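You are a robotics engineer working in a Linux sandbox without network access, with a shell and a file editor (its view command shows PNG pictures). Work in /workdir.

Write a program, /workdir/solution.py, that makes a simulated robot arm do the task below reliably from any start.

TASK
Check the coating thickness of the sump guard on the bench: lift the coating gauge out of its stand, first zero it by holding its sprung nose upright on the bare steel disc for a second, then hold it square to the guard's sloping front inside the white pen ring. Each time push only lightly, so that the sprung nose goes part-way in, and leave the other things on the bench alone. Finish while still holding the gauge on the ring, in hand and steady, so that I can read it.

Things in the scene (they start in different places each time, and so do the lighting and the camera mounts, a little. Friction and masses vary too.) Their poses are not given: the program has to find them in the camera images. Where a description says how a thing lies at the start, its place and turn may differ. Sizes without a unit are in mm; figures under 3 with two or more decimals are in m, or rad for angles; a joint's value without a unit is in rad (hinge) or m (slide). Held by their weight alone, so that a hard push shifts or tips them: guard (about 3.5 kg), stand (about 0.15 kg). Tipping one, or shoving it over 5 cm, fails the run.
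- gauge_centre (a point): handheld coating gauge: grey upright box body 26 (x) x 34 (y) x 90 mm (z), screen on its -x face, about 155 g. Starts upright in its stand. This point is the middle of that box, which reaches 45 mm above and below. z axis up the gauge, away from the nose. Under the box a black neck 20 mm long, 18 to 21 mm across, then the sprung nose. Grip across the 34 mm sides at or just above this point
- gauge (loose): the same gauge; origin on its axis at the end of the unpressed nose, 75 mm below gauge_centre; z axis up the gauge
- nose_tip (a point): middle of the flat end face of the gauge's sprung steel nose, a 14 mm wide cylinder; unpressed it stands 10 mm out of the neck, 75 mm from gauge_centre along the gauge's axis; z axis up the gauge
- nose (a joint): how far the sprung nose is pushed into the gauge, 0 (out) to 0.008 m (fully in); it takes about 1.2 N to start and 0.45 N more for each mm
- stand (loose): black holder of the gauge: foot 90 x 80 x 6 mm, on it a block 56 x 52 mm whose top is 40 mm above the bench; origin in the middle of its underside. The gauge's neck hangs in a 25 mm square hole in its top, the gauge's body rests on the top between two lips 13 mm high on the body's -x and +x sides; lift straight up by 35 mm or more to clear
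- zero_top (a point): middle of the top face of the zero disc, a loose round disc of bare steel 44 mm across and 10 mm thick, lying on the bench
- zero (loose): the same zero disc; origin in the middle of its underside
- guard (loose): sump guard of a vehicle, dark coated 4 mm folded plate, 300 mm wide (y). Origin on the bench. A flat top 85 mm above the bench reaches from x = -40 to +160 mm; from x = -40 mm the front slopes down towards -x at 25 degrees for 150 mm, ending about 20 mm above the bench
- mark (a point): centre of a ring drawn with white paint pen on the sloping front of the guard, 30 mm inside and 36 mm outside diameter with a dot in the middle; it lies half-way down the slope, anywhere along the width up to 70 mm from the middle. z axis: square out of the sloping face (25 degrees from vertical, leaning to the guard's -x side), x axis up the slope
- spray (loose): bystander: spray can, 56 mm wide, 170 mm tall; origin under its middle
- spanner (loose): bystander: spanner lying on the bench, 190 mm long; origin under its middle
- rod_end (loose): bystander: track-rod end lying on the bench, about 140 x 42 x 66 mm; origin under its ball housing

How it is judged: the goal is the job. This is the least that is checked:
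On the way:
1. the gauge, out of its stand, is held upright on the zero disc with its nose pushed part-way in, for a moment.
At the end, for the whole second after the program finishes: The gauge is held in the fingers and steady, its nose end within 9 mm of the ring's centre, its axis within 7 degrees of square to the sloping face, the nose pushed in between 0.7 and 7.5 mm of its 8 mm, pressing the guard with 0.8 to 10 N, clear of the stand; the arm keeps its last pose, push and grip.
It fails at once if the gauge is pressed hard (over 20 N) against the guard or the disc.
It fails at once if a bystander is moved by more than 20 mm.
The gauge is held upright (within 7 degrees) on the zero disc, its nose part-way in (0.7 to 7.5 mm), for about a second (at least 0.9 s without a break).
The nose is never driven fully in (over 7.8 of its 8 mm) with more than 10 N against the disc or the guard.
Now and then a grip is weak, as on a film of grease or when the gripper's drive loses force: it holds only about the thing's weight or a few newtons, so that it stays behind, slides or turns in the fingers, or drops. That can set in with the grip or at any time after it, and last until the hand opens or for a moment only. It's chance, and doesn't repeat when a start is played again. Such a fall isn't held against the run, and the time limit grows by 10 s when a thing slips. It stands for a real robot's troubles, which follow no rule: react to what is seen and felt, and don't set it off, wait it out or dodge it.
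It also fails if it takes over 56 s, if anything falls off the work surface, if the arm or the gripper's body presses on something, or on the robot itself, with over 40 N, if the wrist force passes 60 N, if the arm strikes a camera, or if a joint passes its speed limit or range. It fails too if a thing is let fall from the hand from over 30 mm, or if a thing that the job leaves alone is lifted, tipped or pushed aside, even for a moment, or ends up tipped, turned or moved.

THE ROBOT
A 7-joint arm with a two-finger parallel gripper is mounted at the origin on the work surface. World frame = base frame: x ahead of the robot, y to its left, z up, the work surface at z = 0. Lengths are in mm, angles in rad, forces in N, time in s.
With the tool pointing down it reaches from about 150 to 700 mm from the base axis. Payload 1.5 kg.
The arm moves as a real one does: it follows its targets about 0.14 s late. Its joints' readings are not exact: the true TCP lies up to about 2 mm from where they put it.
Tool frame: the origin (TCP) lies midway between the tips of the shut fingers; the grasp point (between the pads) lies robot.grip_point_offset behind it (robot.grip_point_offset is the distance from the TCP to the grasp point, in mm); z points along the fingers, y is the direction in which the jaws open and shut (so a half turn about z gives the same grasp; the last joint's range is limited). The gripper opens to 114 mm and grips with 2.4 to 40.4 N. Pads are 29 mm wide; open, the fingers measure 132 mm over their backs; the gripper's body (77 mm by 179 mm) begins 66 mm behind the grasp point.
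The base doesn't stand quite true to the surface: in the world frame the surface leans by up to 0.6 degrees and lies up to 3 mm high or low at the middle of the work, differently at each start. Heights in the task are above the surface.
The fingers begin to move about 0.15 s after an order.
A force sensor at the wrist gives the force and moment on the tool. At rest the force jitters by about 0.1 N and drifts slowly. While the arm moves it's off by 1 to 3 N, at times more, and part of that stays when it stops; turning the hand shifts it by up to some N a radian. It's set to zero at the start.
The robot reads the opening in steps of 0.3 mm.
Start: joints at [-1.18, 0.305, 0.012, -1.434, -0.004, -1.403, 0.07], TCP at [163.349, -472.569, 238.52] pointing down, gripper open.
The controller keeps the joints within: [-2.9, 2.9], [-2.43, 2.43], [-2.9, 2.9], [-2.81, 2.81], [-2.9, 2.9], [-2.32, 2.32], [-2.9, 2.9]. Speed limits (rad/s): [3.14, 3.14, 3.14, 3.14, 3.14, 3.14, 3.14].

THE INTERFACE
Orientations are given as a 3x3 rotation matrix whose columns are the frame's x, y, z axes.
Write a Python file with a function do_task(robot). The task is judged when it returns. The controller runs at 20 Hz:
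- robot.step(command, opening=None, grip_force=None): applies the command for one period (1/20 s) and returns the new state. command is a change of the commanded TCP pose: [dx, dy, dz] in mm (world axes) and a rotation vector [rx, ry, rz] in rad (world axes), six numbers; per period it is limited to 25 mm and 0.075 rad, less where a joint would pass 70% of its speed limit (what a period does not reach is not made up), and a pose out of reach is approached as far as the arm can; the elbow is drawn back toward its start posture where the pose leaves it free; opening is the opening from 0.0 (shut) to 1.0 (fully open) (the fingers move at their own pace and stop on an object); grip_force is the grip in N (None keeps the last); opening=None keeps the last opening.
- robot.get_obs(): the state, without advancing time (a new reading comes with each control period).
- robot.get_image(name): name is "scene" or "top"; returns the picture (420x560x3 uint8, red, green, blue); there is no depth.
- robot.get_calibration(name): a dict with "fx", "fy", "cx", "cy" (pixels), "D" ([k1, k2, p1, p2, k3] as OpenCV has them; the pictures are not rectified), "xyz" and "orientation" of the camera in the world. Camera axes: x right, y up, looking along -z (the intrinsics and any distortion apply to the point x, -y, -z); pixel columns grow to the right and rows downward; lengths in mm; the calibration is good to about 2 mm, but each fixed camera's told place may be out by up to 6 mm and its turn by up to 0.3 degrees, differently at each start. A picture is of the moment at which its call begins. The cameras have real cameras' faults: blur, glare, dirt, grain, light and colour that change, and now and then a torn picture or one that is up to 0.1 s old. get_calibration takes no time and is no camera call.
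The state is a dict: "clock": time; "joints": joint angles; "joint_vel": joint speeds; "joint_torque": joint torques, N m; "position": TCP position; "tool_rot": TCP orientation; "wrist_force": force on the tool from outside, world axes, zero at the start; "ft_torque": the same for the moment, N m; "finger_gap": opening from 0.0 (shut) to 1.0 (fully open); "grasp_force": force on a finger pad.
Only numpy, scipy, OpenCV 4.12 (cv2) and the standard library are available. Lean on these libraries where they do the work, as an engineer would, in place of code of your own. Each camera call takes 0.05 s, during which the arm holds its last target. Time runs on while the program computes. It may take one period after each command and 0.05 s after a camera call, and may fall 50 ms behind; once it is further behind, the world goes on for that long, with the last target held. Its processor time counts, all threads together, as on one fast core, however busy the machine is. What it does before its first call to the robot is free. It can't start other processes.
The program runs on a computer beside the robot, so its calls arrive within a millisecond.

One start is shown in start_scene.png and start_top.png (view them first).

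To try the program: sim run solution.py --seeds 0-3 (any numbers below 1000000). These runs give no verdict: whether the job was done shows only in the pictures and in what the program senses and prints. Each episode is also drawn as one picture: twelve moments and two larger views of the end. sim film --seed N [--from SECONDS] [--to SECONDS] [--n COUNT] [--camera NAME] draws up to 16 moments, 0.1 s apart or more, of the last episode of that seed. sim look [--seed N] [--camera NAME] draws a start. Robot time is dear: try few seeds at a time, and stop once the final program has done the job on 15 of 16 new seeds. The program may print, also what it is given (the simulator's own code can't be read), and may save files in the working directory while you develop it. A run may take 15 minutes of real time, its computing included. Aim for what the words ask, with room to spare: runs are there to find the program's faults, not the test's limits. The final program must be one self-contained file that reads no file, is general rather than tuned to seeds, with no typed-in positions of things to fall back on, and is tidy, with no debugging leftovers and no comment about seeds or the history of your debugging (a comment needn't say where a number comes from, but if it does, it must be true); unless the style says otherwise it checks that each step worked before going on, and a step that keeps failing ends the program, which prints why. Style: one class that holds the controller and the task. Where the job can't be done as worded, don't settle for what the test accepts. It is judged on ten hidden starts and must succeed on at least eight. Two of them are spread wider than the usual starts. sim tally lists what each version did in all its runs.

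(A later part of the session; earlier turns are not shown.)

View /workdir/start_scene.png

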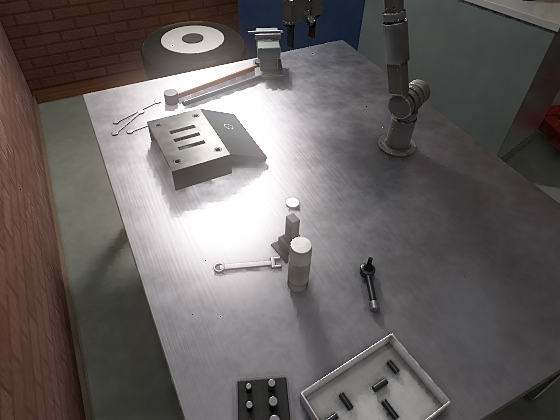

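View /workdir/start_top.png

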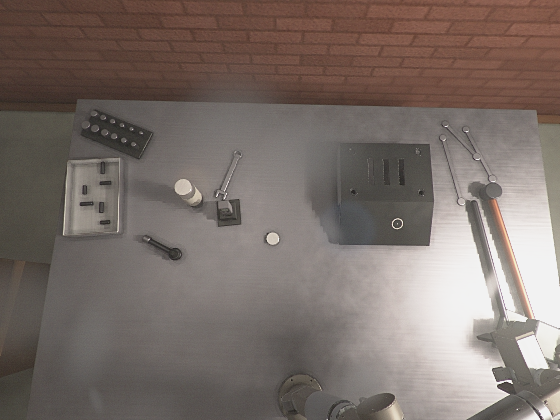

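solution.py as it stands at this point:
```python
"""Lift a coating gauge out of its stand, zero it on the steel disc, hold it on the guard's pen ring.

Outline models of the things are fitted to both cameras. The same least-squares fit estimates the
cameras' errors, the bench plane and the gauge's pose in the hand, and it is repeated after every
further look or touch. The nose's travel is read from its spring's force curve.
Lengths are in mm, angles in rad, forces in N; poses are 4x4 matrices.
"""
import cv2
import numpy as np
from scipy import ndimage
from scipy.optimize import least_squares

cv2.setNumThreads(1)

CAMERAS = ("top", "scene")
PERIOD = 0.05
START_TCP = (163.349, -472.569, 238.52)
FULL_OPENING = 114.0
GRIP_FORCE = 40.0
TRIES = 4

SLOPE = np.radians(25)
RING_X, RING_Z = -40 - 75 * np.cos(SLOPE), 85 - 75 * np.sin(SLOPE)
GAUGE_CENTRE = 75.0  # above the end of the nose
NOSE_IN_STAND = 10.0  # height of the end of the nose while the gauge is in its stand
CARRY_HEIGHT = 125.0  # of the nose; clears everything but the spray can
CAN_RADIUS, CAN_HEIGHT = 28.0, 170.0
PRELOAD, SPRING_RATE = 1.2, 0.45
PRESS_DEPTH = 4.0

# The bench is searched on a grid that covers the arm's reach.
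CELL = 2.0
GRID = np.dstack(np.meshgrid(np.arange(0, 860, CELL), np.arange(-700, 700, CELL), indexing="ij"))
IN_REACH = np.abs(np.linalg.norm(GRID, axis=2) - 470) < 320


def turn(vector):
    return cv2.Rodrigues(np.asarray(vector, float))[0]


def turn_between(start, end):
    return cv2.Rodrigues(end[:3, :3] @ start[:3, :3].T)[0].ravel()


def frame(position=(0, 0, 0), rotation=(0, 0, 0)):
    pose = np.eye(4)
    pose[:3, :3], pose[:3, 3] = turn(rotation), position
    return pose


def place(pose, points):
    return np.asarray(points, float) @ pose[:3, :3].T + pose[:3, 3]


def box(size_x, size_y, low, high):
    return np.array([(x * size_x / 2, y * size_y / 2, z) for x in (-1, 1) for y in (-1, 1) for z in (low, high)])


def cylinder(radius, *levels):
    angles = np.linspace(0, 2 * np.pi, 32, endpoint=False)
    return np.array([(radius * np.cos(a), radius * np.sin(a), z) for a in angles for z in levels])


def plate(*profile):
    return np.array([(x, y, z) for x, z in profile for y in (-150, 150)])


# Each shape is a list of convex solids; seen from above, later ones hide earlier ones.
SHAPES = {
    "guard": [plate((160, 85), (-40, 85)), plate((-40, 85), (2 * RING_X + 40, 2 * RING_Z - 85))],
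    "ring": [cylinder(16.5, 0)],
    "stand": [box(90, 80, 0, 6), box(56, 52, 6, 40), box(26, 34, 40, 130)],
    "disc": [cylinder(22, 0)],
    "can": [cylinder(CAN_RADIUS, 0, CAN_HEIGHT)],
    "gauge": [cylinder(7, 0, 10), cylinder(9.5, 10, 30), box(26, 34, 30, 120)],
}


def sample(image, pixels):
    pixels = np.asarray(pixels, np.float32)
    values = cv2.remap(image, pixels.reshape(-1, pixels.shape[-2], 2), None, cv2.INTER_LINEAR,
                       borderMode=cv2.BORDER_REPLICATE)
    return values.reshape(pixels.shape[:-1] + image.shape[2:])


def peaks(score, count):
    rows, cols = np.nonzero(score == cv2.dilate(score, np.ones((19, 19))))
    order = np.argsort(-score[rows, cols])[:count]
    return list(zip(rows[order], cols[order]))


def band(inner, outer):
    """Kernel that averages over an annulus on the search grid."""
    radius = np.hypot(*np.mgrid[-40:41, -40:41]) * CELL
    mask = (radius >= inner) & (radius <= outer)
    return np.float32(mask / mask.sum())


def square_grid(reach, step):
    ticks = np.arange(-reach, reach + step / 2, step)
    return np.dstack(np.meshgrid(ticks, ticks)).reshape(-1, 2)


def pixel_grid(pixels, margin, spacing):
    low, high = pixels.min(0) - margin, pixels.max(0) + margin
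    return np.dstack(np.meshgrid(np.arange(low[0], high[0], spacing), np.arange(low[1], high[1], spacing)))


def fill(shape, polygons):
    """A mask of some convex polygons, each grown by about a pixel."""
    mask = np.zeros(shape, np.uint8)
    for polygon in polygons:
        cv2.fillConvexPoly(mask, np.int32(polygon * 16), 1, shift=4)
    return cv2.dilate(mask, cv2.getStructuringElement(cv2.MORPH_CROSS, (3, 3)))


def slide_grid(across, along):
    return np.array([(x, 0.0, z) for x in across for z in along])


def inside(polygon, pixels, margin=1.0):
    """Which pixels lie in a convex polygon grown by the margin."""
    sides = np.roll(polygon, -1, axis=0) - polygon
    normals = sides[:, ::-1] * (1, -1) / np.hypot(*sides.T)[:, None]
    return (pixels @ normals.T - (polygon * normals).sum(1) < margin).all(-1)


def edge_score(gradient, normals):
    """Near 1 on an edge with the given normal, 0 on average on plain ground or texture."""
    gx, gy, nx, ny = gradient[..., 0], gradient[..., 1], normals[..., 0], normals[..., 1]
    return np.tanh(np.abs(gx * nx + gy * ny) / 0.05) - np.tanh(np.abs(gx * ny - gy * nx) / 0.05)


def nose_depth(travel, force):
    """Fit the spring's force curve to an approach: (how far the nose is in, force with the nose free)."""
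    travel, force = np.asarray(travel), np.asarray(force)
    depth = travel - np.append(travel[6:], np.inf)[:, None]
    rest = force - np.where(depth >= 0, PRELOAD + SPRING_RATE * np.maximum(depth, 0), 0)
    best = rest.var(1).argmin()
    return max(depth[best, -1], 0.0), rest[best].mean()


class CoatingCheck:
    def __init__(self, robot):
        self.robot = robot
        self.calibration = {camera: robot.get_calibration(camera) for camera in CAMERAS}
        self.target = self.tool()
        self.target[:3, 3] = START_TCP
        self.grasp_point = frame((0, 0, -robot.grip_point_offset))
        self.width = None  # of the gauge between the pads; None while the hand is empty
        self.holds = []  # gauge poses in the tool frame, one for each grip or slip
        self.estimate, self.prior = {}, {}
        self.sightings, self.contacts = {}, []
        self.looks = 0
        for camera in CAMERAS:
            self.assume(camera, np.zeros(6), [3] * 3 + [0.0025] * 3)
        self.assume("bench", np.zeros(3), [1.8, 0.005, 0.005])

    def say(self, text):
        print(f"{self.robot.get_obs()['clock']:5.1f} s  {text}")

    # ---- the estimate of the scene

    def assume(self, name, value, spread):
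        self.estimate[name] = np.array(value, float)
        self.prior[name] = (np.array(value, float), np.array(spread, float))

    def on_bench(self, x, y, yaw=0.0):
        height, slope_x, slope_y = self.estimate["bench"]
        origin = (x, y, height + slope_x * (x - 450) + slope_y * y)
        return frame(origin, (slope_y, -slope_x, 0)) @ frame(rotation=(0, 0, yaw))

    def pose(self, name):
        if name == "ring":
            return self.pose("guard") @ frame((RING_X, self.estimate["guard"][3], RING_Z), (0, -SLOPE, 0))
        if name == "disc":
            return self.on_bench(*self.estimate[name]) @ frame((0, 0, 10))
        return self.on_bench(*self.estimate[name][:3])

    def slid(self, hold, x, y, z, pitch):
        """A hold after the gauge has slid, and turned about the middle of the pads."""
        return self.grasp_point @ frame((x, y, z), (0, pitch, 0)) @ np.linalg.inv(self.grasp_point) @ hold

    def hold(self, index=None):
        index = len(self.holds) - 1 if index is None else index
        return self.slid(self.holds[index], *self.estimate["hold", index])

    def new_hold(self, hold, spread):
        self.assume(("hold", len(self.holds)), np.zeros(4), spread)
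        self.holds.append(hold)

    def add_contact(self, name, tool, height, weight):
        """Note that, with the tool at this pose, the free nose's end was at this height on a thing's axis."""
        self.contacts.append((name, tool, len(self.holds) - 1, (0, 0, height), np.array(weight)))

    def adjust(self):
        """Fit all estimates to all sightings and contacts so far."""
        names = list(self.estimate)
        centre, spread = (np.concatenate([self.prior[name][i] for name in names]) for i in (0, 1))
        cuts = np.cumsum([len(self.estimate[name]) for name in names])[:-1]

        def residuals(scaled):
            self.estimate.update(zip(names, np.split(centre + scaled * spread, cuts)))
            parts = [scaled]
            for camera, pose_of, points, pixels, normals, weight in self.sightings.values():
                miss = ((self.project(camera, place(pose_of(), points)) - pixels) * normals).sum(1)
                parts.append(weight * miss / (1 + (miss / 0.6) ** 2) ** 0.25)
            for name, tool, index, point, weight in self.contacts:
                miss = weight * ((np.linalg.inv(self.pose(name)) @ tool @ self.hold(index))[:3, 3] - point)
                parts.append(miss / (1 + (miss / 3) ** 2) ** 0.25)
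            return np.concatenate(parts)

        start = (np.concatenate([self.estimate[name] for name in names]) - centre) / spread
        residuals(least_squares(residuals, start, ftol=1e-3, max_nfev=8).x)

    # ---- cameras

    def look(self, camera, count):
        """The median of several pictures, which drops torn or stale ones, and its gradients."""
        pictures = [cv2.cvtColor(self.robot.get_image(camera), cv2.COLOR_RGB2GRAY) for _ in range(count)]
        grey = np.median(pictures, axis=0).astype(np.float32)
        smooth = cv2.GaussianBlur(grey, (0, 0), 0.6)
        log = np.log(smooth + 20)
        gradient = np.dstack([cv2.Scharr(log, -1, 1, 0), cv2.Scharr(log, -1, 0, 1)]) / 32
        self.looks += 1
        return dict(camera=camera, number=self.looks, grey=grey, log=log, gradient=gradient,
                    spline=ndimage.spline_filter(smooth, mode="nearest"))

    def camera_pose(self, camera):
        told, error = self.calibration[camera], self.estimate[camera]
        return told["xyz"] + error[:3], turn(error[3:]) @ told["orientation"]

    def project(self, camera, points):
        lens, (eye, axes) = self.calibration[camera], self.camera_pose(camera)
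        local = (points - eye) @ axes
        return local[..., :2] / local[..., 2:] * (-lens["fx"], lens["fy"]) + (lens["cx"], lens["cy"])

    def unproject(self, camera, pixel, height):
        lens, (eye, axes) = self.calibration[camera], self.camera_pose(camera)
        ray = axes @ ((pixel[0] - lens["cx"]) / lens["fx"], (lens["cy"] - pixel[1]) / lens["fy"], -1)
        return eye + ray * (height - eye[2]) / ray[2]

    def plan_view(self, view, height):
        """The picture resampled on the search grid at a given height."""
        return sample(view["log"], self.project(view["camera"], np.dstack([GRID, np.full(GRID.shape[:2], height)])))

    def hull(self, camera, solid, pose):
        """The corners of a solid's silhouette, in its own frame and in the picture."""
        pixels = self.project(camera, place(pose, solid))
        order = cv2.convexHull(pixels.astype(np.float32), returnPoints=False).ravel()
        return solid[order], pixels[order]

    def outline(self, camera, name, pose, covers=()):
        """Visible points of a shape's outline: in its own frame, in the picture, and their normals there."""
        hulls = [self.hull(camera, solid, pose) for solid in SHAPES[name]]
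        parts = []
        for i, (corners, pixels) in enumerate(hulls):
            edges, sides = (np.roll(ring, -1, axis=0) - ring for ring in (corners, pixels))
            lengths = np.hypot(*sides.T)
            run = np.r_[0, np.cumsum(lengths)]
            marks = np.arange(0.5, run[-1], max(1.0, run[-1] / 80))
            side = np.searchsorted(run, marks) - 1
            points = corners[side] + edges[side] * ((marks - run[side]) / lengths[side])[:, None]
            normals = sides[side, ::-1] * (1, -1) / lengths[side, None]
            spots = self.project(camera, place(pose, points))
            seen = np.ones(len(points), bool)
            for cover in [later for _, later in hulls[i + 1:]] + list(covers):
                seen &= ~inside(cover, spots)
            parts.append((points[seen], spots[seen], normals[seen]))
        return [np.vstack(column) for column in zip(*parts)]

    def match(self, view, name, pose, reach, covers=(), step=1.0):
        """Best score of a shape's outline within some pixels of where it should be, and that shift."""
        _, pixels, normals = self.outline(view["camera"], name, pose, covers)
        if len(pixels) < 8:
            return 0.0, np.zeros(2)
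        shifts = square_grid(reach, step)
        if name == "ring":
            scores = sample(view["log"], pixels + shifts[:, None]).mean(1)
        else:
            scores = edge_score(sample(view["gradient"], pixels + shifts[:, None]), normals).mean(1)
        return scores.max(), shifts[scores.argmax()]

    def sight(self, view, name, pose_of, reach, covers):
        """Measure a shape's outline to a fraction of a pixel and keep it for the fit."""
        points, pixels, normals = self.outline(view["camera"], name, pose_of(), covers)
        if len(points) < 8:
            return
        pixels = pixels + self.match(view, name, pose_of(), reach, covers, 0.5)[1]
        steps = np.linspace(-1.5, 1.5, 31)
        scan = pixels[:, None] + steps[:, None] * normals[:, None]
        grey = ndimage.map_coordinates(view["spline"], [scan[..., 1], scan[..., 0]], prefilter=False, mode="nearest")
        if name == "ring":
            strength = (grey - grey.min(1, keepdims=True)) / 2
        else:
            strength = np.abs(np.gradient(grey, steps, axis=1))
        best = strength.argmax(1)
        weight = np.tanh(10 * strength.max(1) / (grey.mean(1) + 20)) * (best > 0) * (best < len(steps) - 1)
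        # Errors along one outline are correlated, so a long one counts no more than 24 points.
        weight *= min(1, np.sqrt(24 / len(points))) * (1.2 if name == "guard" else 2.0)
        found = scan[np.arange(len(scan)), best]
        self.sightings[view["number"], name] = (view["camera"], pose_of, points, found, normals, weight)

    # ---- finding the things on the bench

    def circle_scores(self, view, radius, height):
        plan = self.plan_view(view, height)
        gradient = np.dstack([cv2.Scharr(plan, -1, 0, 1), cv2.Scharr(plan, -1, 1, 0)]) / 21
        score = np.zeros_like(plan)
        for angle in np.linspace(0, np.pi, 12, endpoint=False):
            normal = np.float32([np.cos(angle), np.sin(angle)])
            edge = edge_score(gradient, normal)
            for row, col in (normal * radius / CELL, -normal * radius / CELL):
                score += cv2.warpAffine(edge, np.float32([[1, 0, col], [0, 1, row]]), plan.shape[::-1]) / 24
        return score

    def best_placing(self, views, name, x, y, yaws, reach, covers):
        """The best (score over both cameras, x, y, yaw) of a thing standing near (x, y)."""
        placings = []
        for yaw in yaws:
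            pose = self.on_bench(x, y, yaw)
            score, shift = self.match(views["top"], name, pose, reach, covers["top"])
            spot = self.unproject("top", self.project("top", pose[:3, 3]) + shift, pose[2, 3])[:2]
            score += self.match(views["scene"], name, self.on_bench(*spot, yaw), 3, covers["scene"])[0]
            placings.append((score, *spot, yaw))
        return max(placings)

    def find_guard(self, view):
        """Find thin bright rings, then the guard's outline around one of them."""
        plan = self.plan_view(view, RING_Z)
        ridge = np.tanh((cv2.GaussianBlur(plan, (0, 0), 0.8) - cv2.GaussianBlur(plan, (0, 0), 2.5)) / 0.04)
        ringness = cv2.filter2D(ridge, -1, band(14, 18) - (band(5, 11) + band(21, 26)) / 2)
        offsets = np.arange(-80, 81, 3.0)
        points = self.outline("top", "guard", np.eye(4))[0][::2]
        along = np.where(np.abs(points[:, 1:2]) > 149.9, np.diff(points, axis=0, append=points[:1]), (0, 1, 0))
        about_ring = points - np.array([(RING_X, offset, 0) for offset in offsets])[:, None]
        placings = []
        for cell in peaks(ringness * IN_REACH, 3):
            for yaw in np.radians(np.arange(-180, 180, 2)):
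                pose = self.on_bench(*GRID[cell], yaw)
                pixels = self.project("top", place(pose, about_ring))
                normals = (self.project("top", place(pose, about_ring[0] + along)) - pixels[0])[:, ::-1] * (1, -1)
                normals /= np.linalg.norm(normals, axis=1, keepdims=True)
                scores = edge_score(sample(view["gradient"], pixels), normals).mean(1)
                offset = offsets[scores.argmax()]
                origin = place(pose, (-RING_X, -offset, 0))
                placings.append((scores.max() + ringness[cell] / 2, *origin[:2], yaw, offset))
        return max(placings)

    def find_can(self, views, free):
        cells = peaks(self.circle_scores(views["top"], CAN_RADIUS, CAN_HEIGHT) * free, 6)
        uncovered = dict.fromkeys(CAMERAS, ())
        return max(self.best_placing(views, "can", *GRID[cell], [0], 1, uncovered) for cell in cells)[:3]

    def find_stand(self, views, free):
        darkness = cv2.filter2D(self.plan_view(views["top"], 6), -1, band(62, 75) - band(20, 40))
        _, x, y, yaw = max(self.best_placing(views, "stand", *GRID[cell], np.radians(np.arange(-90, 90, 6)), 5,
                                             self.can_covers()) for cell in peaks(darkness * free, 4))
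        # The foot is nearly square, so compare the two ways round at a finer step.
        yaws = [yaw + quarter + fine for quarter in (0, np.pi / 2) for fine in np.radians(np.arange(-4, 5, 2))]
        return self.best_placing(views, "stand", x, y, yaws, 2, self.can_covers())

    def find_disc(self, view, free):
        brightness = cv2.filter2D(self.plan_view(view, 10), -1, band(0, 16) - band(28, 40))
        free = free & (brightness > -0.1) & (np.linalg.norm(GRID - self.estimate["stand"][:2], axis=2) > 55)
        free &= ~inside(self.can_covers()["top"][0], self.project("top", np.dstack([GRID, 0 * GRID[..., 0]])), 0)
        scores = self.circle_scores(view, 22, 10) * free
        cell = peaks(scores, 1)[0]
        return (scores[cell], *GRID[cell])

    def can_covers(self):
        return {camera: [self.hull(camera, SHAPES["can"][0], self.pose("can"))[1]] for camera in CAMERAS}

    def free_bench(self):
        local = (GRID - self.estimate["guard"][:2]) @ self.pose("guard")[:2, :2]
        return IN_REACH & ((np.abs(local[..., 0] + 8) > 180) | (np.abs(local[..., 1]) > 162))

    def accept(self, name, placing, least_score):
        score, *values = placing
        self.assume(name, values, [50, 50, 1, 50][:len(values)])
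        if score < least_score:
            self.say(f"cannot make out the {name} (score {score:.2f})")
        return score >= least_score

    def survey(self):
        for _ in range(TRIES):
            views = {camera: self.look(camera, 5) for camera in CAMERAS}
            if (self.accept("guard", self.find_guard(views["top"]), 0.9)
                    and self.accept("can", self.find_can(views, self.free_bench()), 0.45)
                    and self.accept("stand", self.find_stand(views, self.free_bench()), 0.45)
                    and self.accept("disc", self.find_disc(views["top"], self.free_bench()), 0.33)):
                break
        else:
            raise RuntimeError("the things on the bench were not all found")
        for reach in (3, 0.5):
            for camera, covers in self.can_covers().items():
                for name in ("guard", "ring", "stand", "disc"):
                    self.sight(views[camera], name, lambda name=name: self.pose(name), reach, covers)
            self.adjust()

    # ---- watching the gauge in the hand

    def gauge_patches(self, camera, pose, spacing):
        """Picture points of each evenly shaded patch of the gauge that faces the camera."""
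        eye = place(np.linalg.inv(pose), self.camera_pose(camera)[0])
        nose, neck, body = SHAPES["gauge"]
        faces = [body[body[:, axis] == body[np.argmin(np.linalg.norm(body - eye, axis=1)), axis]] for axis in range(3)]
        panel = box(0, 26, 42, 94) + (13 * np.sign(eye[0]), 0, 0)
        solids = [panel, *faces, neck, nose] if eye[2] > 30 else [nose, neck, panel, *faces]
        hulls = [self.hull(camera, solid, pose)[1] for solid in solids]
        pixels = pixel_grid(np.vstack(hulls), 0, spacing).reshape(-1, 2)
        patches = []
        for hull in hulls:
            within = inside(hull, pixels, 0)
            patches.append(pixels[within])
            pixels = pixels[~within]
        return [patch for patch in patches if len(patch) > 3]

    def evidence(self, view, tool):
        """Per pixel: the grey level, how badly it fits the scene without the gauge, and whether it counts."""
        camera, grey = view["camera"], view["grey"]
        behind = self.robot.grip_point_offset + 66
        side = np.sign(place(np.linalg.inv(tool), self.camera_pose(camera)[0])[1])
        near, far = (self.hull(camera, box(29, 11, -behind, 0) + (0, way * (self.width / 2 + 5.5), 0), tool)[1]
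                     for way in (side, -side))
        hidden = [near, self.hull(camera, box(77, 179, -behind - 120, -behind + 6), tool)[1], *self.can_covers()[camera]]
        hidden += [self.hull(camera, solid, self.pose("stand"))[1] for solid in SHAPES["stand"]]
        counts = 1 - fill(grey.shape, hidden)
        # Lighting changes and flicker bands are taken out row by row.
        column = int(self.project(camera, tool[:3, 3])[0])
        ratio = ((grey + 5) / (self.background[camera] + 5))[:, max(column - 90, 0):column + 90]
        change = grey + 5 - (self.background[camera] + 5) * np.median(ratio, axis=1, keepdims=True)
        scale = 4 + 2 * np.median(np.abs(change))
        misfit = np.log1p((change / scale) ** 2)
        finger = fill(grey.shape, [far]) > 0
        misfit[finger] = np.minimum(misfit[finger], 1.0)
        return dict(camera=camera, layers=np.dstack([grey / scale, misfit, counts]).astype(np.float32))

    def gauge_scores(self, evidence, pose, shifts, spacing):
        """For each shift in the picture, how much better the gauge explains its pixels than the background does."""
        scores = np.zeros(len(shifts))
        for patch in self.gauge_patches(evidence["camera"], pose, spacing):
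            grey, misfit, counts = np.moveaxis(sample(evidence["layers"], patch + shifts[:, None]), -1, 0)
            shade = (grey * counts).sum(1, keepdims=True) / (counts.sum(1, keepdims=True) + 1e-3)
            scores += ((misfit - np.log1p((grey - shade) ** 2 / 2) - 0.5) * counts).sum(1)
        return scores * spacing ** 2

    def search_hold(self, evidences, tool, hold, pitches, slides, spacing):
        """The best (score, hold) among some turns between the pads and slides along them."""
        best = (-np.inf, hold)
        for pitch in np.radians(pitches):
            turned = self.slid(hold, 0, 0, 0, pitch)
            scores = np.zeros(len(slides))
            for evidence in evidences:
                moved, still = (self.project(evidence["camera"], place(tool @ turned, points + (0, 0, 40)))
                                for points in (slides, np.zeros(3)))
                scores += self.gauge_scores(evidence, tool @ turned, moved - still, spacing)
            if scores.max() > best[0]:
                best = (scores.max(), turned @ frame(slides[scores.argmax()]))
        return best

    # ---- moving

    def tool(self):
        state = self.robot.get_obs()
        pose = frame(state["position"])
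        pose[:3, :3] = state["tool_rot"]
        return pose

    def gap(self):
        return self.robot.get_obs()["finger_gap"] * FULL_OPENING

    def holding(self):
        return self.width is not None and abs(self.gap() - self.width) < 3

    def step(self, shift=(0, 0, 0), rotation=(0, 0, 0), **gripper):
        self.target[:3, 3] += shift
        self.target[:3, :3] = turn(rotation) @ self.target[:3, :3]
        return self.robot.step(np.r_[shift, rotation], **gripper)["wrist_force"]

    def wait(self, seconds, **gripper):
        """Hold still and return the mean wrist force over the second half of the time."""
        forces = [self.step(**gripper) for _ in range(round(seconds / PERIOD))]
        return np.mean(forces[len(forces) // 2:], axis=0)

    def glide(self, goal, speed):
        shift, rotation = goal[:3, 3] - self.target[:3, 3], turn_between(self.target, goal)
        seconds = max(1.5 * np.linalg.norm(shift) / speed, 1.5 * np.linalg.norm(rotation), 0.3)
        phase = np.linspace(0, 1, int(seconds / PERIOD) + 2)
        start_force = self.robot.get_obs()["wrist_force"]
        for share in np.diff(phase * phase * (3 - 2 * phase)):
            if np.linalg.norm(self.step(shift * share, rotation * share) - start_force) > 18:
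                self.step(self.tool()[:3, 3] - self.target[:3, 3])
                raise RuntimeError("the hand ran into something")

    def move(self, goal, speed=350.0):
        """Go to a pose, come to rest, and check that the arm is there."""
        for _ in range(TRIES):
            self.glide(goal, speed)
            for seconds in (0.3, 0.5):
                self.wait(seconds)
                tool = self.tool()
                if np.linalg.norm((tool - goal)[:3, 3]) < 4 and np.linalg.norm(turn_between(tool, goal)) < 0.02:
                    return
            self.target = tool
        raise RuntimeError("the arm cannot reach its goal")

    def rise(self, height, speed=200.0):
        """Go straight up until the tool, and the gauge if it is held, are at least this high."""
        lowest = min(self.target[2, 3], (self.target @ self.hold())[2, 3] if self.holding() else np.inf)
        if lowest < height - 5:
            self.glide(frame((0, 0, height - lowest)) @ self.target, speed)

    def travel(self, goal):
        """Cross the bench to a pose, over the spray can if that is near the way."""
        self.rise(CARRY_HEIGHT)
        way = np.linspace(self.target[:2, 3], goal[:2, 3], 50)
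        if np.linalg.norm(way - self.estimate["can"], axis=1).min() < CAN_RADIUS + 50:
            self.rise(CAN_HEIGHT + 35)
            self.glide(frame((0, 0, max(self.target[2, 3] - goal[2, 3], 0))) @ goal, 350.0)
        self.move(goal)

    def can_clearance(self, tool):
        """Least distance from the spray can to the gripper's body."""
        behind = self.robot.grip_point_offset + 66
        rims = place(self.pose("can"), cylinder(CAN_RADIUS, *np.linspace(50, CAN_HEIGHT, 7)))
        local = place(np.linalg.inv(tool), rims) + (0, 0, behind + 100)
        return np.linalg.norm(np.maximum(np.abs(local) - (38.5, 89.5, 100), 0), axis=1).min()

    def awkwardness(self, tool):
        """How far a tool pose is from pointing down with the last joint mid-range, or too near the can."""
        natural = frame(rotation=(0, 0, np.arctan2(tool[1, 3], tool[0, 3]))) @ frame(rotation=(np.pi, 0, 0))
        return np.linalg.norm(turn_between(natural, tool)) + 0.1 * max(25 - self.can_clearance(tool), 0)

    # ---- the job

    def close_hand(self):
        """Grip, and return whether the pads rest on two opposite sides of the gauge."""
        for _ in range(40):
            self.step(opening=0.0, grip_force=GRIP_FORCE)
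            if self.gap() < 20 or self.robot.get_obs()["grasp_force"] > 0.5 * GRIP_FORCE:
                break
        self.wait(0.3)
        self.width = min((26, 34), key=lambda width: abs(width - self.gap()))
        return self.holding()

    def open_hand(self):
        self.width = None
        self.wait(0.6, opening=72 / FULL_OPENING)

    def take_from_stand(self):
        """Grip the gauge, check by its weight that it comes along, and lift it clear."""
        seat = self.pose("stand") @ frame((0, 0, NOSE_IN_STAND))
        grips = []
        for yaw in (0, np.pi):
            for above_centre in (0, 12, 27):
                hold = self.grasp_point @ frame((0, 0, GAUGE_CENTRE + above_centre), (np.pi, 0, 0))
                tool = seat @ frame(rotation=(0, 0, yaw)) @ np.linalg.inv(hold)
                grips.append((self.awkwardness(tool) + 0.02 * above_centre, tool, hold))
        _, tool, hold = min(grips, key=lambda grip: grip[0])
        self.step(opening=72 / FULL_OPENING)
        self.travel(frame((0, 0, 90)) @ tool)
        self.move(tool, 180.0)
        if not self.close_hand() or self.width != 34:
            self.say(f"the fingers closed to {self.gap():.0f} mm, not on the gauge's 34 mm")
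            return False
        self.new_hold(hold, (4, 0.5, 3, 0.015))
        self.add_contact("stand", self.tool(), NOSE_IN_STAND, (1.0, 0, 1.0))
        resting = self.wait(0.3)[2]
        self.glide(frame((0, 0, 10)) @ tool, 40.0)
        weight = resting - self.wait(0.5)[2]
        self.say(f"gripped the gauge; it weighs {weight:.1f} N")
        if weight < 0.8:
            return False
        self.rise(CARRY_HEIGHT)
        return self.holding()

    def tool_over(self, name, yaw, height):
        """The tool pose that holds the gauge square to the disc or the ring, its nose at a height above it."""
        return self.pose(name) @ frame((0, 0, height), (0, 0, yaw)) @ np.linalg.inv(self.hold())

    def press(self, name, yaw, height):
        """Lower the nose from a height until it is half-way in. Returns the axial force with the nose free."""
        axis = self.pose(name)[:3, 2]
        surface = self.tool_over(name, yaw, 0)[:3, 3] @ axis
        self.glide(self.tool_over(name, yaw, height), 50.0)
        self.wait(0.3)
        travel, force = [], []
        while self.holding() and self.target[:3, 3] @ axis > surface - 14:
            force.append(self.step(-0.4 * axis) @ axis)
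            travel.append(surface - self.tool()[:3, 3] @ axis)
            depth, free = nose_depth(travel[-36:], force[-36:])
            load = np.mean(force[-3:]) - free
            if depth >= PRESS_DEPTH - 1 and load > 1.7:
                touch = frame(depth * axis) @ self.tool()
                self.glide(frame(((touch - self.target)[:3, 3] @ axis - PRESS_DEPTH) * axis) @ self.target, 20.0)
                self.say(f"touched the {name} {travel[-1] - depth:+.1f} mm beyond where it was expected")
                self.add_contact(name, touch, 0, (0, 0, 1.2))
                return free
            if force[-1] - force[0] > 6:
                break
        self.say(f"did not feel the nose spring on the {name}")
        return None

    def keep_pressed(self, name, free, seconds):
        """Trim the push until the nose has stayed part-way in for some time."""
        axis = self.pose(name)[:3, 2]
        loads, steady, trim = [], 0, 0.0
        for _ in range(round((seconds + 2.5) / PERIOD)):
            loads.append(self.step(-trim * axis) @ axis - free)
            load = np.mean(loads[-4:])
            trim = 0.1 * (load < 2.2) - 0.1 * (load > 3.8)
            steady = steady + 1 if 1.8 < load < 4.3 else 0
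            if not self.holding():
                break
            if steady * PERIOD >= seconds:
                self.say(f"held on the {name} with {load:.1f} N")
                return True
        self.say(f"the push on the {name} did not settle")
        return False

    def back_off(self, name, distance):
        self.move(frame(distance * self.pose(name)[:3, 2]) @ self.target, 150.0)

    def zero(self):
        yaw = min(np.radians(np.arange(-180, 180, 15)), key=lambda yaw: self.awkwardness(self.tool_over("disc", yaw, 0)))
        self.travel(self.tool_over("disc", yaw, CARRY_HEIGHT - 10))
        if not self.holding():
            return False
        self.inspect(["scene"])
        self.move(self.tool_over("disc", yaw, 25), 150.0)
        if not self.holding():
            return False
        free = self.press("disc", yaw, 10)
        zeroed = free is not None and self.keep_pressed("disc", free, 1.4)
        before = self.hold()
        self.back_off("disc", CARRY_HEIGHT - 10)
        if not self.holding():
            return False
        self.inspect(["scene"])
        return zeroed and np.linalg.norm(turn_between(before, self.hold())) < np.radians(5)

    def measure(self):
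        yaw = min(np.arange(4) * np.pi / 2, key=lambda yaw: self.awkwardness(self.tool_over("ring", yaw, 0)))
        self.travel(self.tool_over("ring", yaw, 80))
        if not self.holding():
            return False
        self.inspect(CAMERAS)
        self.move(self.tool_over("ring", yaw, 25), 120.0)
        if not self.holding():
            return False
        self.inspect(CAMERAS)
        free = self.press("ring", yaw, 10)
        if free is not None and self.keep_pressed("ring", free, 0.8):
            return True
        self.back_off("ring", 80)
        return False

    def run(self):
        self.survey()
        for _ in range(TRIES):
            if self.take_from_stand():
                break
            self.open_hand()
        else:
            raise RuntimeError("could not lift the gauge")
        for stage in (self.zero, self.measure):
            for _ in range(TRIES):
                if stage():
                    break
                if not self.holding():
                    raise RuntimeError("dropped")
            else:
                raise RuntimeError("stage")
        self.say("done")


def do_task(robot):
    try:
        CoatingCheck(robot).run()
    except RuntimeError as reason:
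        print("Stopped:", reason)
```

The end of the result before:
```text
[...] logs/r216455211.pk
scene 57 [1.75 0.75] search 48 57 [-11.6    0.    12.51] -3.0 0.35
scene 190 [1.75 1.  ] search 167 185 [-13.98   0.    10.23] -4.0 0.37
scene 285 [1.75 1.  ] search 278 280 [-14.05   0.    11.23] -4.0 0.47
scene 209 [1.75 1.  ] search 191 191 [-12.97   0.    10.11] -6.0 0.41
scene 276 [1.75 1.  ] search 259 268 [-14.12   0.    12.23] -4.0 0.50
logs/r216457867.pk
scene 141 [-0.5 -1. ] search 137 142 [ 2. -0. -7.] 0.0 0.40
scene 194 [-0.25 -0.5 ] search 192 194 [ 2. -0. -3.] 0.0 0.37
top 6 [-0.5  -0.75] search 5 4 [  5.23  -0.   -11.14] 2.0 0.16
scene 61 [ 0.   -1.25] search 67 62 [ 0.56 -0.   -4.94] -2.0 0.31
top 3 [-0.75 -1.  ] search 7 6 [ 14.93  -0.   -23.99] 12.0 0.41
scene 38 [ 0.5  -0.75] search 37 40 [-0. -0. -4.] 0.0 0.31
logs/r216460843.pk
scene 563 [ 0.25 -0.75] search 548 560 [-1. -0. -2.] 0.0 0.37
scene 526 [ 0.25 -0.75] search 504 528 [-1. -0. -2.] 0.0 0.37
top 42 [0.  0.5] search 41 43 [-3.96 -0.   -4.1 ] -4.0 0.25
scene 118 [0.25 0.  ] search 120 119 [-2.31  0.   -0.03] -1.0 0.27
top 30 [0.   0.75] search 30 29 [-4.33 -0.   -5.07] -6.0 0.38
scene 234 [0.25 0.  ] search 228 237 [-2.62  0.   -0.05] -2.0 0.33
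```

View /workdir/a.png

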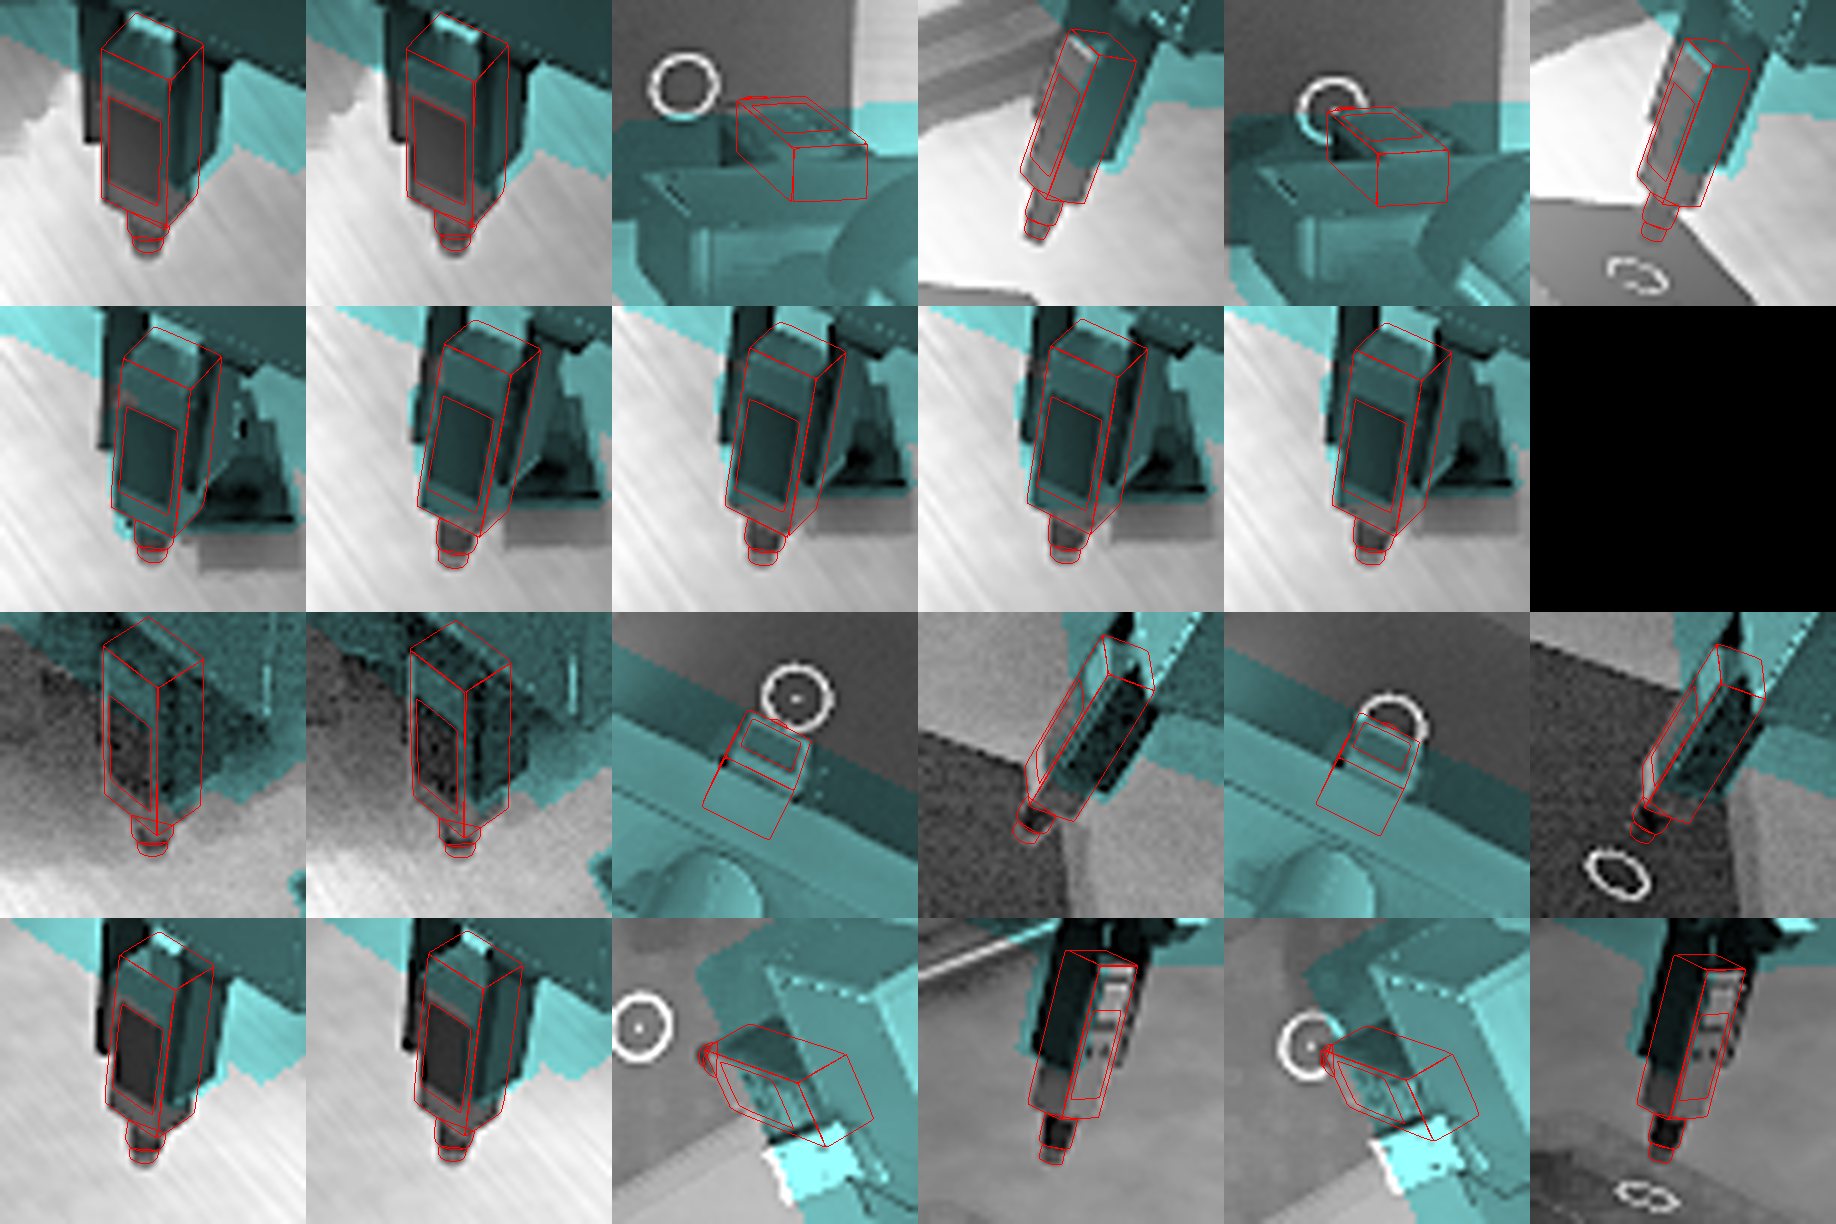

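```bash
cd /workdir; python3 - <<'E'
s=open('solution.py').read()
a=s.index('    def gauge_patches'); b=s.index('    # ---- moving')
s=s[:a]+'''    def gauge_patches(self, pose, spacing):
        """Scene-picture points of each evenly shaded patch of the gauge that faces the camera."""
        eye = place(np.linalg.inv(pose), self.camera_pose("scene")[0])
        nose, neck, body = SHAPES["gauge"]
        nearest = body[np.linalg.norm(body - eye, axis=1).argmin()]
        faces = [body[body[:, axis] == nearest[axis]] for axis in range(3)]
        panel = box(0, 26, 42, 97) + (nearest[0], 0, 0)
        front_to_back = [panel, *faces, neck, nose] if eye[2] > 30 else [nose, neck, panel, *faces]
        hulls = [self.hull("scene", solid, pose)[1] for solid in front_to_back]
        low, high = np.vstack(hulls).min(0), np.vstack(hulls).max(0)
        pixels = np.mgrid[low[0]:high[0]:spacing, low[1]:high[1]:spacing].reshape(2, -1).T
        patches = []
        for hull in hulls:
            within = inside(hull, pixels, 0)
            patches.append(pixels[within])
            pixels = pixels[~within]
        return [patch for patch in patches if len(patch) > 3]

    def unknown_ground(self):
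        """Scene-picture silhouettes where the start picture says nothing about the held gauge."""
        return [self.hull("scene", SHAPES["stand"][2], self.pose("stand"))[1], *self.can_covers()["scene"]]

    def evidence(self, tool):
        """Per scene pixel: its grey level, how badly it fits the start picture, and whether it counts."""
        grey = self.look("scene", 3)["grey"]
        side = np.sign(place(np.linalg.inv(tool), self.camera_pose("scene")[0])[1])
        near, far = (self.hull("scene", box(29, 11, -self.palm, 0) + (0, way * (self.width / 2 + 5.5), 0), tool)[1]
                     for way in (side, -side))
        hand = self.hull("scene", box(60, 179, -self.palm - 70, -self.palm), tool)[1]
        counts = 1 - fill(grey.shape, [near, hand, *self.unknown_ground()])
        # Changes of light and flicker bands are taken out row by row.
        column = int(self.project("scene", tool[:3, 3])[0])
        ratio = ((grey + 5) / (self.background + 5))[:, max(column - 90, 0):column + 90]
        change = grey + 5 - (self.background + 5) * np.median(ratio, axis=1, keepdims=True)
        scale = 4 + 2 * np.median(np.abs(change))
        misfit = np.log1p((change / scale) ** 2)
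        misfit = np.where(fill(grey.shape, [far]), np.minimum(misfit, 1), misfit)
        return np.dstack([grey / scale, misfit, counts]).astype(np.float32)

    def gauge_scores(self, evidence, pose, shifts, spacing):
        """For each shift in the picture, how much better the gauge explains its pixels than the background."""
        scores = np.zeros(len(shifts))
        for patch in self.gauge_patches(pose, spacing):
            grey, misfit, counts = np.moveaxis(sample(evidence, patch + shifts[:, None]), -1, 0)
            shade = (grey * counts).sum(1, keepdims=True) / (counts.sum(1, keepdims=True) + 1e-3)
            scores += ((misfit - np.log1p((grey - shade) ** 2 / 2) - 0.5) * counts).sum(1)
        return scores * spacing ** 2

    def search_hold(self, evidence, tool, hold, degrees, across, along, spacing):
        """The best (score, hold) among some turns between the pads and slides of the gauge."""
        slides = np.array([(x, 0, z) for x in across for z in along], float)
        best = (-np.inf, hold)
        for pitch in np.radians(degrees):
            turned = self.slid(hold, 0, 0, 0, pitch)
            pose = tool @ turned
            shifts = self.project("scene", place(pose, slides)) - self.project("scene", pose[:3, 3])
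            scores = self.gauge_scores(evidence, pose, shifts, spacing)
            if scores.max() > best[0]:
                best = (scores.max(), turned @ frame(slides[scores.argmax()]))
        return best

    def seen_slip(self, evidence, tool):
        """The new hold if the picture shows that the gauge has moved in the fingers, otherwise None."""
        hold = self.hold()
        unmoved = self.gauge_scores(evidence, tool @ hold, square_grid(1.0, 0.25), 0.5).max()
        _, rough = self.search_hold(evidence, tool, hold, range(-60, 61, 4), (-6, -2, 2, 6), range(-48, 25, 3), 1.0)
        score, moved = self.search_hold(evidence, tool, rough, range(-4, 5), range(-4, 5), range(-3, 4), 0.5)
        self.say(f"DBG unmoved {unmoved:.0f} moved {score:.0f} shift {(moved - hold)[:3, 3]} {np.degrees(turn_between(hold, moved)[1]):.0f}")
        if score > 1.07 * max(unmoved, 0) + 12 and np.linalg.norm((moved - hold)[:3, 3]) > 4:
            return moved
        return None

    def inspect(self):
        """Look at the held gauge: follow any slip, and tie the scene camera to the arm."""
        tool = self.tool()
        evidence = self.evidence(tool)
        moved = self.seen_slip(evidence, tool)
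        if moved is not None:
            self.say(f"the gauge has slipped by {np.linalg.norm((moved - self.hold())[:3, 3]):.0f} mm at its nose")
            self.new_hold(moved, (3, 0.5, 4, 0.03))
        index, shifts = len(self.holds) - 1, square_grid(1.5, 0.25)
        scores = self.gauge_scores(evidence, tool @ self.hold(), shifts, 0.5)
        self.say(f"DBG shift {shifts[scores.argmax()]}")
        if scores.max() > 20:
            points = np.array([(0, 0, 30.0)] * 2)
            pixels = self.project("scene", place(tool @ self.hold(), points)) + shifts[scores.argmax()]
            weight = 3 * np.tanh(scores.max() / 100)
            self.sightings[self.looks, "gauge"] = ("scene", lambda: tool @ self.hold(index), points, pixels,
                                                   np.eye(2), weight)
            self.adjust()

'''+s[b:]
a=s.index('def pixel_grid'); b=s.index('def fill')
s=s[:a]+s[b:]
a=s.index('def slide_grid'); b=s.index('def inside')
s=s[:a]+s[b:]
s=s.replace('''        self.width = None  # of''','''        self.palm = robot.grip_point_offset + 66  # from the TCP back to the gripper's body
        self.background = None  # the scene picture before the arm moved
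        self.width = None  # of''')
s=s.replace('''        behind = self.robot.grip_point_offset + 66
        rims''','        rims').replace("(0, 0, behind + 100)","(0, 0, self.palm + 100)")
s=s.replace('''        for reach in (3, 0.5):
''','''        self.background = views["scene"]["grey"]
        for reach in (3, 0.5):
''')
s=s.replace('''        natural = frame(rotation=(0, 0, np.arctan2(tool[1, 3], tool[0, 3]))) @ frame(rotation=(np.pi, 0, 0))
''','''        natural = frame(rotation=(np.pi, 0, 0))
''').replace("pointing down with the last joint mid-range","pointing down with its x axis ahead")
s=s.replace('''        self.move(tool, 180.0)
''','''        self.move(tool, 180.0)
        empty = self.wait(0.3)[2]
''').replace('''        resting = self.wait(0.3)[2]
''','').replace("weight = resting -","weight = empty -")
a=s.index('    def press'); b=s.index('    def keep_pressed')
s=s[:a]+'''    def press(self, name, yaw):
        """Lower the nose until it is half-way in. Returns the axial force with the nose free, or None."""
        axis = self.pose(name)[:3, 2]
        surface = self.tool_over(name, yaw, 0)[:3, 3] @ axis
        self.glide(self.tool_over(name, yaw, self.target[:3, 3] @ axis - surface), 50.0)
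        self.wait(0.2)
        travel, force = [], []
        while self.holding() and (height := self.target[:3, 3] @ axis - surface) > -16:
            force.append(self.step(-np.interp(height, (7, 14), (0.4, 1.0)) * axis) @ axis)
            travel.append(surface - self.tool()[:3, 3] @ axis)
            depth, free = nose_depth(travel[-36:], force[-36:])
            if depth >= PRESS_DEPTH - 1.2 and np.mean(force[-2:]) - free > 1.7:
                touch = frame(depth * axis) @ self.tool()
                self.step(((touch - self.target)[:3, 3] @ axis - PRESS_DEPTH) * axis)
                if 1.8 < self.wait(0.3) @ axis - free < 4.6:
                    self.say(f"touched the {name} {travel[-1] - depth:+.1f} mm beyond where it was expected")
                    self.add_contact(name, touch, 0, (0, 0, 1.2))
                    return free
            if force[-1] - min(force[-36:]) > 5.5:
                break
        self.say(f"did not feel the nose spring on the {name}")
        return None

'''+s[b:]
a=s.index('    def back_off'); b=s.index('    def run')
s=s[:a]+'''    def hover_height(self, name, yaw, heights):
        """The first of the heights at which the scene camera has a clear view of the gauge's lower half."""
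        for height in heights:
            axis = place(self.pose(name), [(0, 0, height + z) for z in range(-10, 61, 10)])
            if not any(inside(cover, self.project("scene", axis), 6).any() for cover in self.unknown_ground()):
                break
        return height

    def back_off(self, name, distance):
        self.move(frame(distance * self.pose(name)[:3, 2]) @ self.target, 200.0)

    def zero(self):
        yaw = min(np.radians(np.arange(-180, 180, 15)), key=lambda yaw: self.awkwardness(self.tool_over("disc", yaw, 0)))
        hover = self.hover_height("disc", yaw, (115, 150, 185, 220, 255))
        self.travel(self.tool_over("disc", yaw, hover))
        if not self.holding():
            return False
        self.inspect()
        self.move(self.tool_over("disc", yaw, 28), 250.0)
        free = self.press("disc", yaw)
        zeroed = free is not None and self.keep_pressed("disc", free, 1.3)
        before = self.hold()
        self.back_off("disc", hover)
        if not self.holding():
            return False
        self.inspect()
        return zeroed and np.linalg.norm(turn_between(before, self.hold())) < np.radians(5)

    def measure(self):
        yaw = min(np.arange(4) * np.pi / 2, key=lambda yaw: self.awkwardness(self.tool_over("ring", yaw, 0)))
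        self.travel(self.tool_over("ring", yaw, 80))
        if not self.holding():
            return False
        self.inspect()
        self.move(self.tool_over("ring", yaw, 28), 150.0)
        if not self.holding():
            return False
        self.inspect()
        free = self.press("ring", yaw)
        if free is not None and self.keep_pressed("ring", free, 0.5):
            self.adjust()
            self.seen_slip(self.evidence(self.tool()), self.tool())
            return True
        self.back_off("ring", 80)
        return False

'''+s[b:]
s=s.replace("trim = 0.1 * (load < 2.2) - 0.1 * (load > 3.8)","trim = 0.1 * (load < 2.1) - 0.1 * (load > 4.0)")
open('solution.py','w').write(s)
E
mkdir -p old; mv logs/* old/; cat solution.py wrap.txt > dev.py; sim run dev.py --seeds 2-7
```

```text
seed 2: ran (34.23 s, 1.78 s of it while the program computed)
  peaks (forces smoothed over 0.04 s; joint_speed as a share of its limit): {'wrist_N': 2.98, 'joint_speed': 0.38}
  printed:
      7.6 s  gripped the gauge; it weighs 1.3 N
     12.7 s  gripped the gauge; it weighs 2.2 N
     15.1 s  DBG unmoved 497 moved 497 shift [ 0. -0. -1.] 0
     15.1 s  DBG shift [ 0.25 -0.25]
     20.3 s  touched the disc -1.0 mm beyond where it was expected
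     21.6 s  held on the disc with 2.9 N
     24.1 s  DBG unmoved 494 moved 494 shift [ 1.3   0.   -0.01] 1
     24.1 s  DBG shift [-0.25 -0.25]
     26.4 s  DBG unmoved 24 moved 29 shift [ 2.86 -0.   -1.05] 3
     26.4 s  DBG shift [0. 0.]
     27.5 s  DBG unmoved 40 moved 43 shift [ 1.57 -0.   -1.01] 2
     27.5 s  DBG shift [-0.25  0.  ]
     31.1 s  touched the ring +0.6 mm beyond where it was expected
     31.6 s  held on the ring with 2.9 N
     31.9 s  DBG unmoved 63 moved 62 shift [-0.01 -0.   -3.  ] 0
     31.9 s  done
    logs/r216891162.pk after 1 s: dF [-0.32 -0.06  0.04] gap 33.9 hold [array([ 0.26, -0.02, -0.36,  0.  ])] nose in ring [ 0.12 -0.21 -4.17]
seed 3: ran (28.01 s, 1.71 s of it while the program computed)
  peaks (forces smoothed over 0.04 s; joint_speed as a share of its limit): {'wrist_N': 3.0, 'joint_speed': 0.36}
  printed:
      8.1 s  gripped the gauge; it weighs 2.1 N
     10.7 s  DBG unmoved 610 moved 621 shift [ 1.24 -0.   -4.01] 1
     10.7 s  DBG shift [-0.25 -1.  ]
     14.7 s  touched the disc -3.8 mm beyond where it was expected
     16.0 s  held on the disc with 3.0 N
     17.4 s  DBG unmoved 616 moved 624 shift [0.3  0.   0.02] 1
     17.4 s  DBG shift [ 0.   -0.25]
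     20.3 s  DBG unmoved 456 moved 466 shift [ 2.27 -0.   -2.02] 1
     20.3 s  DBG shift [-0.25 -0.75]
     21.5 s  DBG unmoved 416 moved 425 shift [ 1.88 -0.   -1.03] 3
     21.5 s  DBG shift [ 0.   -0.25]
     24.9 s  touched the ring -1.2 mm beyond where it was expected
     25.4 s  held on the ring with 3.2 N
     25.7 s  DBG unmoved 252 moved 255 shift [-22.78   0.    33.91] -14
     25.7 s  done
    logs/r216835040.pk after 1 s: dF [0.22 0.21 0.04] gap 33.9 hold [array([0.31, 0.08, 0.18, 0.01])] nose in ring [-0.75 -1.28 -3.93]
seed 4: ran (27.92 s, 1.68 s of it while the program computed)
  peaks (forces smoothed over 0.04 s; joint_speed as a share of its limit): {'wrist_N': 2.49, 'joint_speed': 0.33}
  printed:
      8.3 s  gripped the gauge; it weighs 1.7 N
     10.4 s  DBG unmoved 384 moved 390 shift [ 0.03 -0.   -2.83] 4
     10.4 s  DBG shift [ 0.5 -1. ]
     14.8 s  touched the disc -1.0 mm beyond where it was expected
     16.1 s  held on the disc with 3.2 N
     17.5 s  DBG unmoved 393 moved 394 shift [ 0.23 -0.   -2.98] 1
     17.5 s  DBG shift [ 0.   -0.75]
     20.2 s  DBG unmoved 253 moved 251 shift [-2.48 -0.   -4.05] -2
     20.2 s  DBG shift [ 1.   -0.75]
     21.4 s  DBG unmoved 111 moved 111 shift [-0.17  0.    0.05] 3
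     21.4 s  DBG shift [0.5 0. ]
     24.8 s  touched the ring -0.8 mm beyond where it was expected
     25.3 s  held on the ring with 3.0 N
     25.6 s  DBG unmoved 110 moved 113 shift [-0.73  0.    0.02] 1
     25.6 s  done
    logs/r216838347.pk after 1 s: dF [-0.04 -0.18  0.1 ] gap 33.9 hold [array([ 0.84,  0.27, -2.11,  0.01])] nose in ring [-0.06 -0.68 -3.87]
seed 5: ran (44.83 s, 2.88 s of it while the program computed)
  peaks (forces smoothed over 0.04 s; joint_speed as a share of its limit): {'wrist_N': 3.4, 'joint_speed': 0.71}
  printed:
      8.3 s  gripped the gauge; it weighs 1.8 N
     10.4 s  DBG unmoved 449 moved 469 shift [ 0. -0. -7.] 0
     10.4 s  DBG shift [ 0.5 -1.5]
     14.9 s  touched the disc +0.1 mm beyond where it was expected
     16.2 s  held on the disc with 3.3 N
     17.6 s  DBG unmoved 481 moved 483 shift [ 1.18 -0.   -5.01] 1
     17.6 s  DBG shift [ 0.   -1.25]
     20.0 s  DBG unmoved 357 moved 359 shift [ 1.74 -0.   -1.97] -1
     20.0 s  DBG shift [-0.25 -0.5 ]
     21.1 s  DBG unmoved 123 moved 394 shift [-81.02   0.    22.83] -36
     21.1 s  the gauge has slipped by 84 mm at its nose
     21.1 s  DBG shift [0.75 1.5 ]
     22.5 s  did not feel the nose spring on the ring
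     25.7 s  DBG unmoved -209 moved 276 shift [-63.43   0.     7.32] -12
     25.7 s  the gauge has slipped by 64 mm at its nose
     25.7 s  DBG shift [1.5 1.5]
     26.8 s  DBG unmoved -199 moved 487 shift [-64.81   0.   -37.07] -16
     26.8 s  the gauge has slipped by 75 mm at its nose
     26.8 s  DBG shift [0. 0.]
     27.5 s  did not feel the nose spring on the ring
     30.7 s  DBG unmoved -226 moved 295 shift [-59.68   0.   -30.9 ] -9
     30.7 s  the gauge has slipped by 67 mm at its nose
     30.7 s  DBG shift [0.75 1.5 ]
     32.2 s  DBG unmoved -141 moved 492 shift [-36.67   0.   -56.67] -12
     32.2 s  the gauge has slipped by 67 mm at its nose
     32.2 s  DBG shift [0. 0.]
     33.6 s  did not feel the nose spring on the ring
     36.8 s  DBG unmoved -230 moved 329 shift [-44.95   0.   -52.33] -7
     36.8 s  the gauge has slipped by 69 mm at its nose
     36.8 s  DBG shift [-0.5  1.5]
     40.0 s  DBG unmoved -241 moved 538 shift [-15.93   0.   -72.36] -9
     40.0 s  the gauge has slipped by 74 mm at its nose
     40.0 s  DBG shift [0. 0.]
     41.6 s  did not feel the nose spring on the ring
    Stopped: stage
    logs/r216895658.pk after 1 s: dF [ 0.17  0.21 -0.11] gap 33.9 hold [array([ 0.01,  0.  ,  0.  , -0.  ])] nose in ring [-4.68  0.15 64.83]
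seed 6: ran (26.31 s, 1.71 s of it while the program computed)
  peaks (forces smoothed over 0.04 s; joint_speed as a share of its limit): {'wrist_N': 2.61, 'joint_speed': 0.5}
  printed:
      8.1 s  gripped the gauge; it weighs 1.6 N
     10.4 s  DBG unmoved 122 moved 154 shift [ 0.83 -0.   -7.98] -1
     10.4 s  the gauge has slipped by 8 mm at its nose
     10.4 s  DBG shift [ 0.   -0.25]
     13.8 s  touched the disc -9.2 mm beyond where it was expected
     15.1 s  held on the disc with 3.2 N
     16.5 s  DBG unmoved 182 moved 179 shift [0. 0. 0.] 0
     16.5 s  DBG shift [0. 0.]
     18.7 s  DBG unmoved 127 moved 132 shift [2.55 0.   1.06] 2
     18.7 s  DBG shift [-0.25  0.  ]
     19.8 s  DBG unmoved 68 moved 83 shift [ 20.77  -0.   -19.34] 28
     19.8 s  DBG shift [0. 0.]
     23.2 s  touched the ring -1.4 mm beyond where it was expected
     23.7 s  held on the ring with 3.3 N
     24.0 s  DBG unmoved 34 moved 51 shift [ 21.53  -0.   -20.48] 27
     24.0 s  done
    logs/r216927529.pk after 1 s: dF [-0.09  0.03  0.11] gap 33.9 hold [array([-3.61,  0.18,  6.38, -0.01])] nose in ring [-0.37 -0.81 -3.62]
seed 7: ran (27.61 s, 1.76 s of it while the program computed)
  peaks (forces smoothed over 0.04 s; joint_speed as a share of its limit): {'wrist_N': 3.05, 'joint_speed': 0.25}
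  printed:
      8.2 s  gripped the gauge; it weighs 2.2 N
     10.8 s  DBG unmoved 305 moved 328 shift [ 0. -0. -6.] 0
     10.8 s  DBG shift [ 0.25 -1.5 ]
     15.0 s  touched the disc -1.9 mm beyond where it was expected
     16.3 s  held on the disc with 3.1 N
     17.7 s  DBG unmoved 339 moved 341 shift [-0.01 -0.   -2.  ] 0
     17.7 s  DBG shift [ 0.  -0.5]
     20.0 s  DBG unmoved 171 moved 168 shift [ 0.97 -0.   -4.01] 0
     20.0 s  DBG shift [ 0.25 -1.  ]
     21.2 s  DBG unmoved -32 moved 98 shift [-14.36   0.     3.36] -4
     21.2 s  the gauge has slipped by 15 mm at its nose
     21.2 s  DBG shift [ 0.   -0.25]
     24.5 s  touched the ring -0.9 mm beyond where it was expected
     25.0 s  held on the ring with 3.2 N
     25.3 s  DBG unmoved 47 moved 52 shift [ 0.05 -0.   -1.47] 3
     25.3 s  done
    logs/r216951174.pk after 1 s: dF [-0.02 -0.03 -0.44] gap 33.9 hold [array([ 0.08,  0.03, -0.1 ,  0.  ])] nose in ring [ 0.43 -0.49 -3.8 ]
seed 2 drawn, picture: /workdir/pics/film_40_2.png
seed 3 drawn, picture: /workdir/pics/film_40_3.png
seed 4 drawn, picture: /workdir/pics/film_40_4.png
seed 5 drawn, picture: /workdir/pics/film_40_5.png
seed 6 drawn, picture: /workdir/pics/film_40_6.png
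seed 7 drawn, picture: /workdir/pics/film_40_7.png
6 run
```

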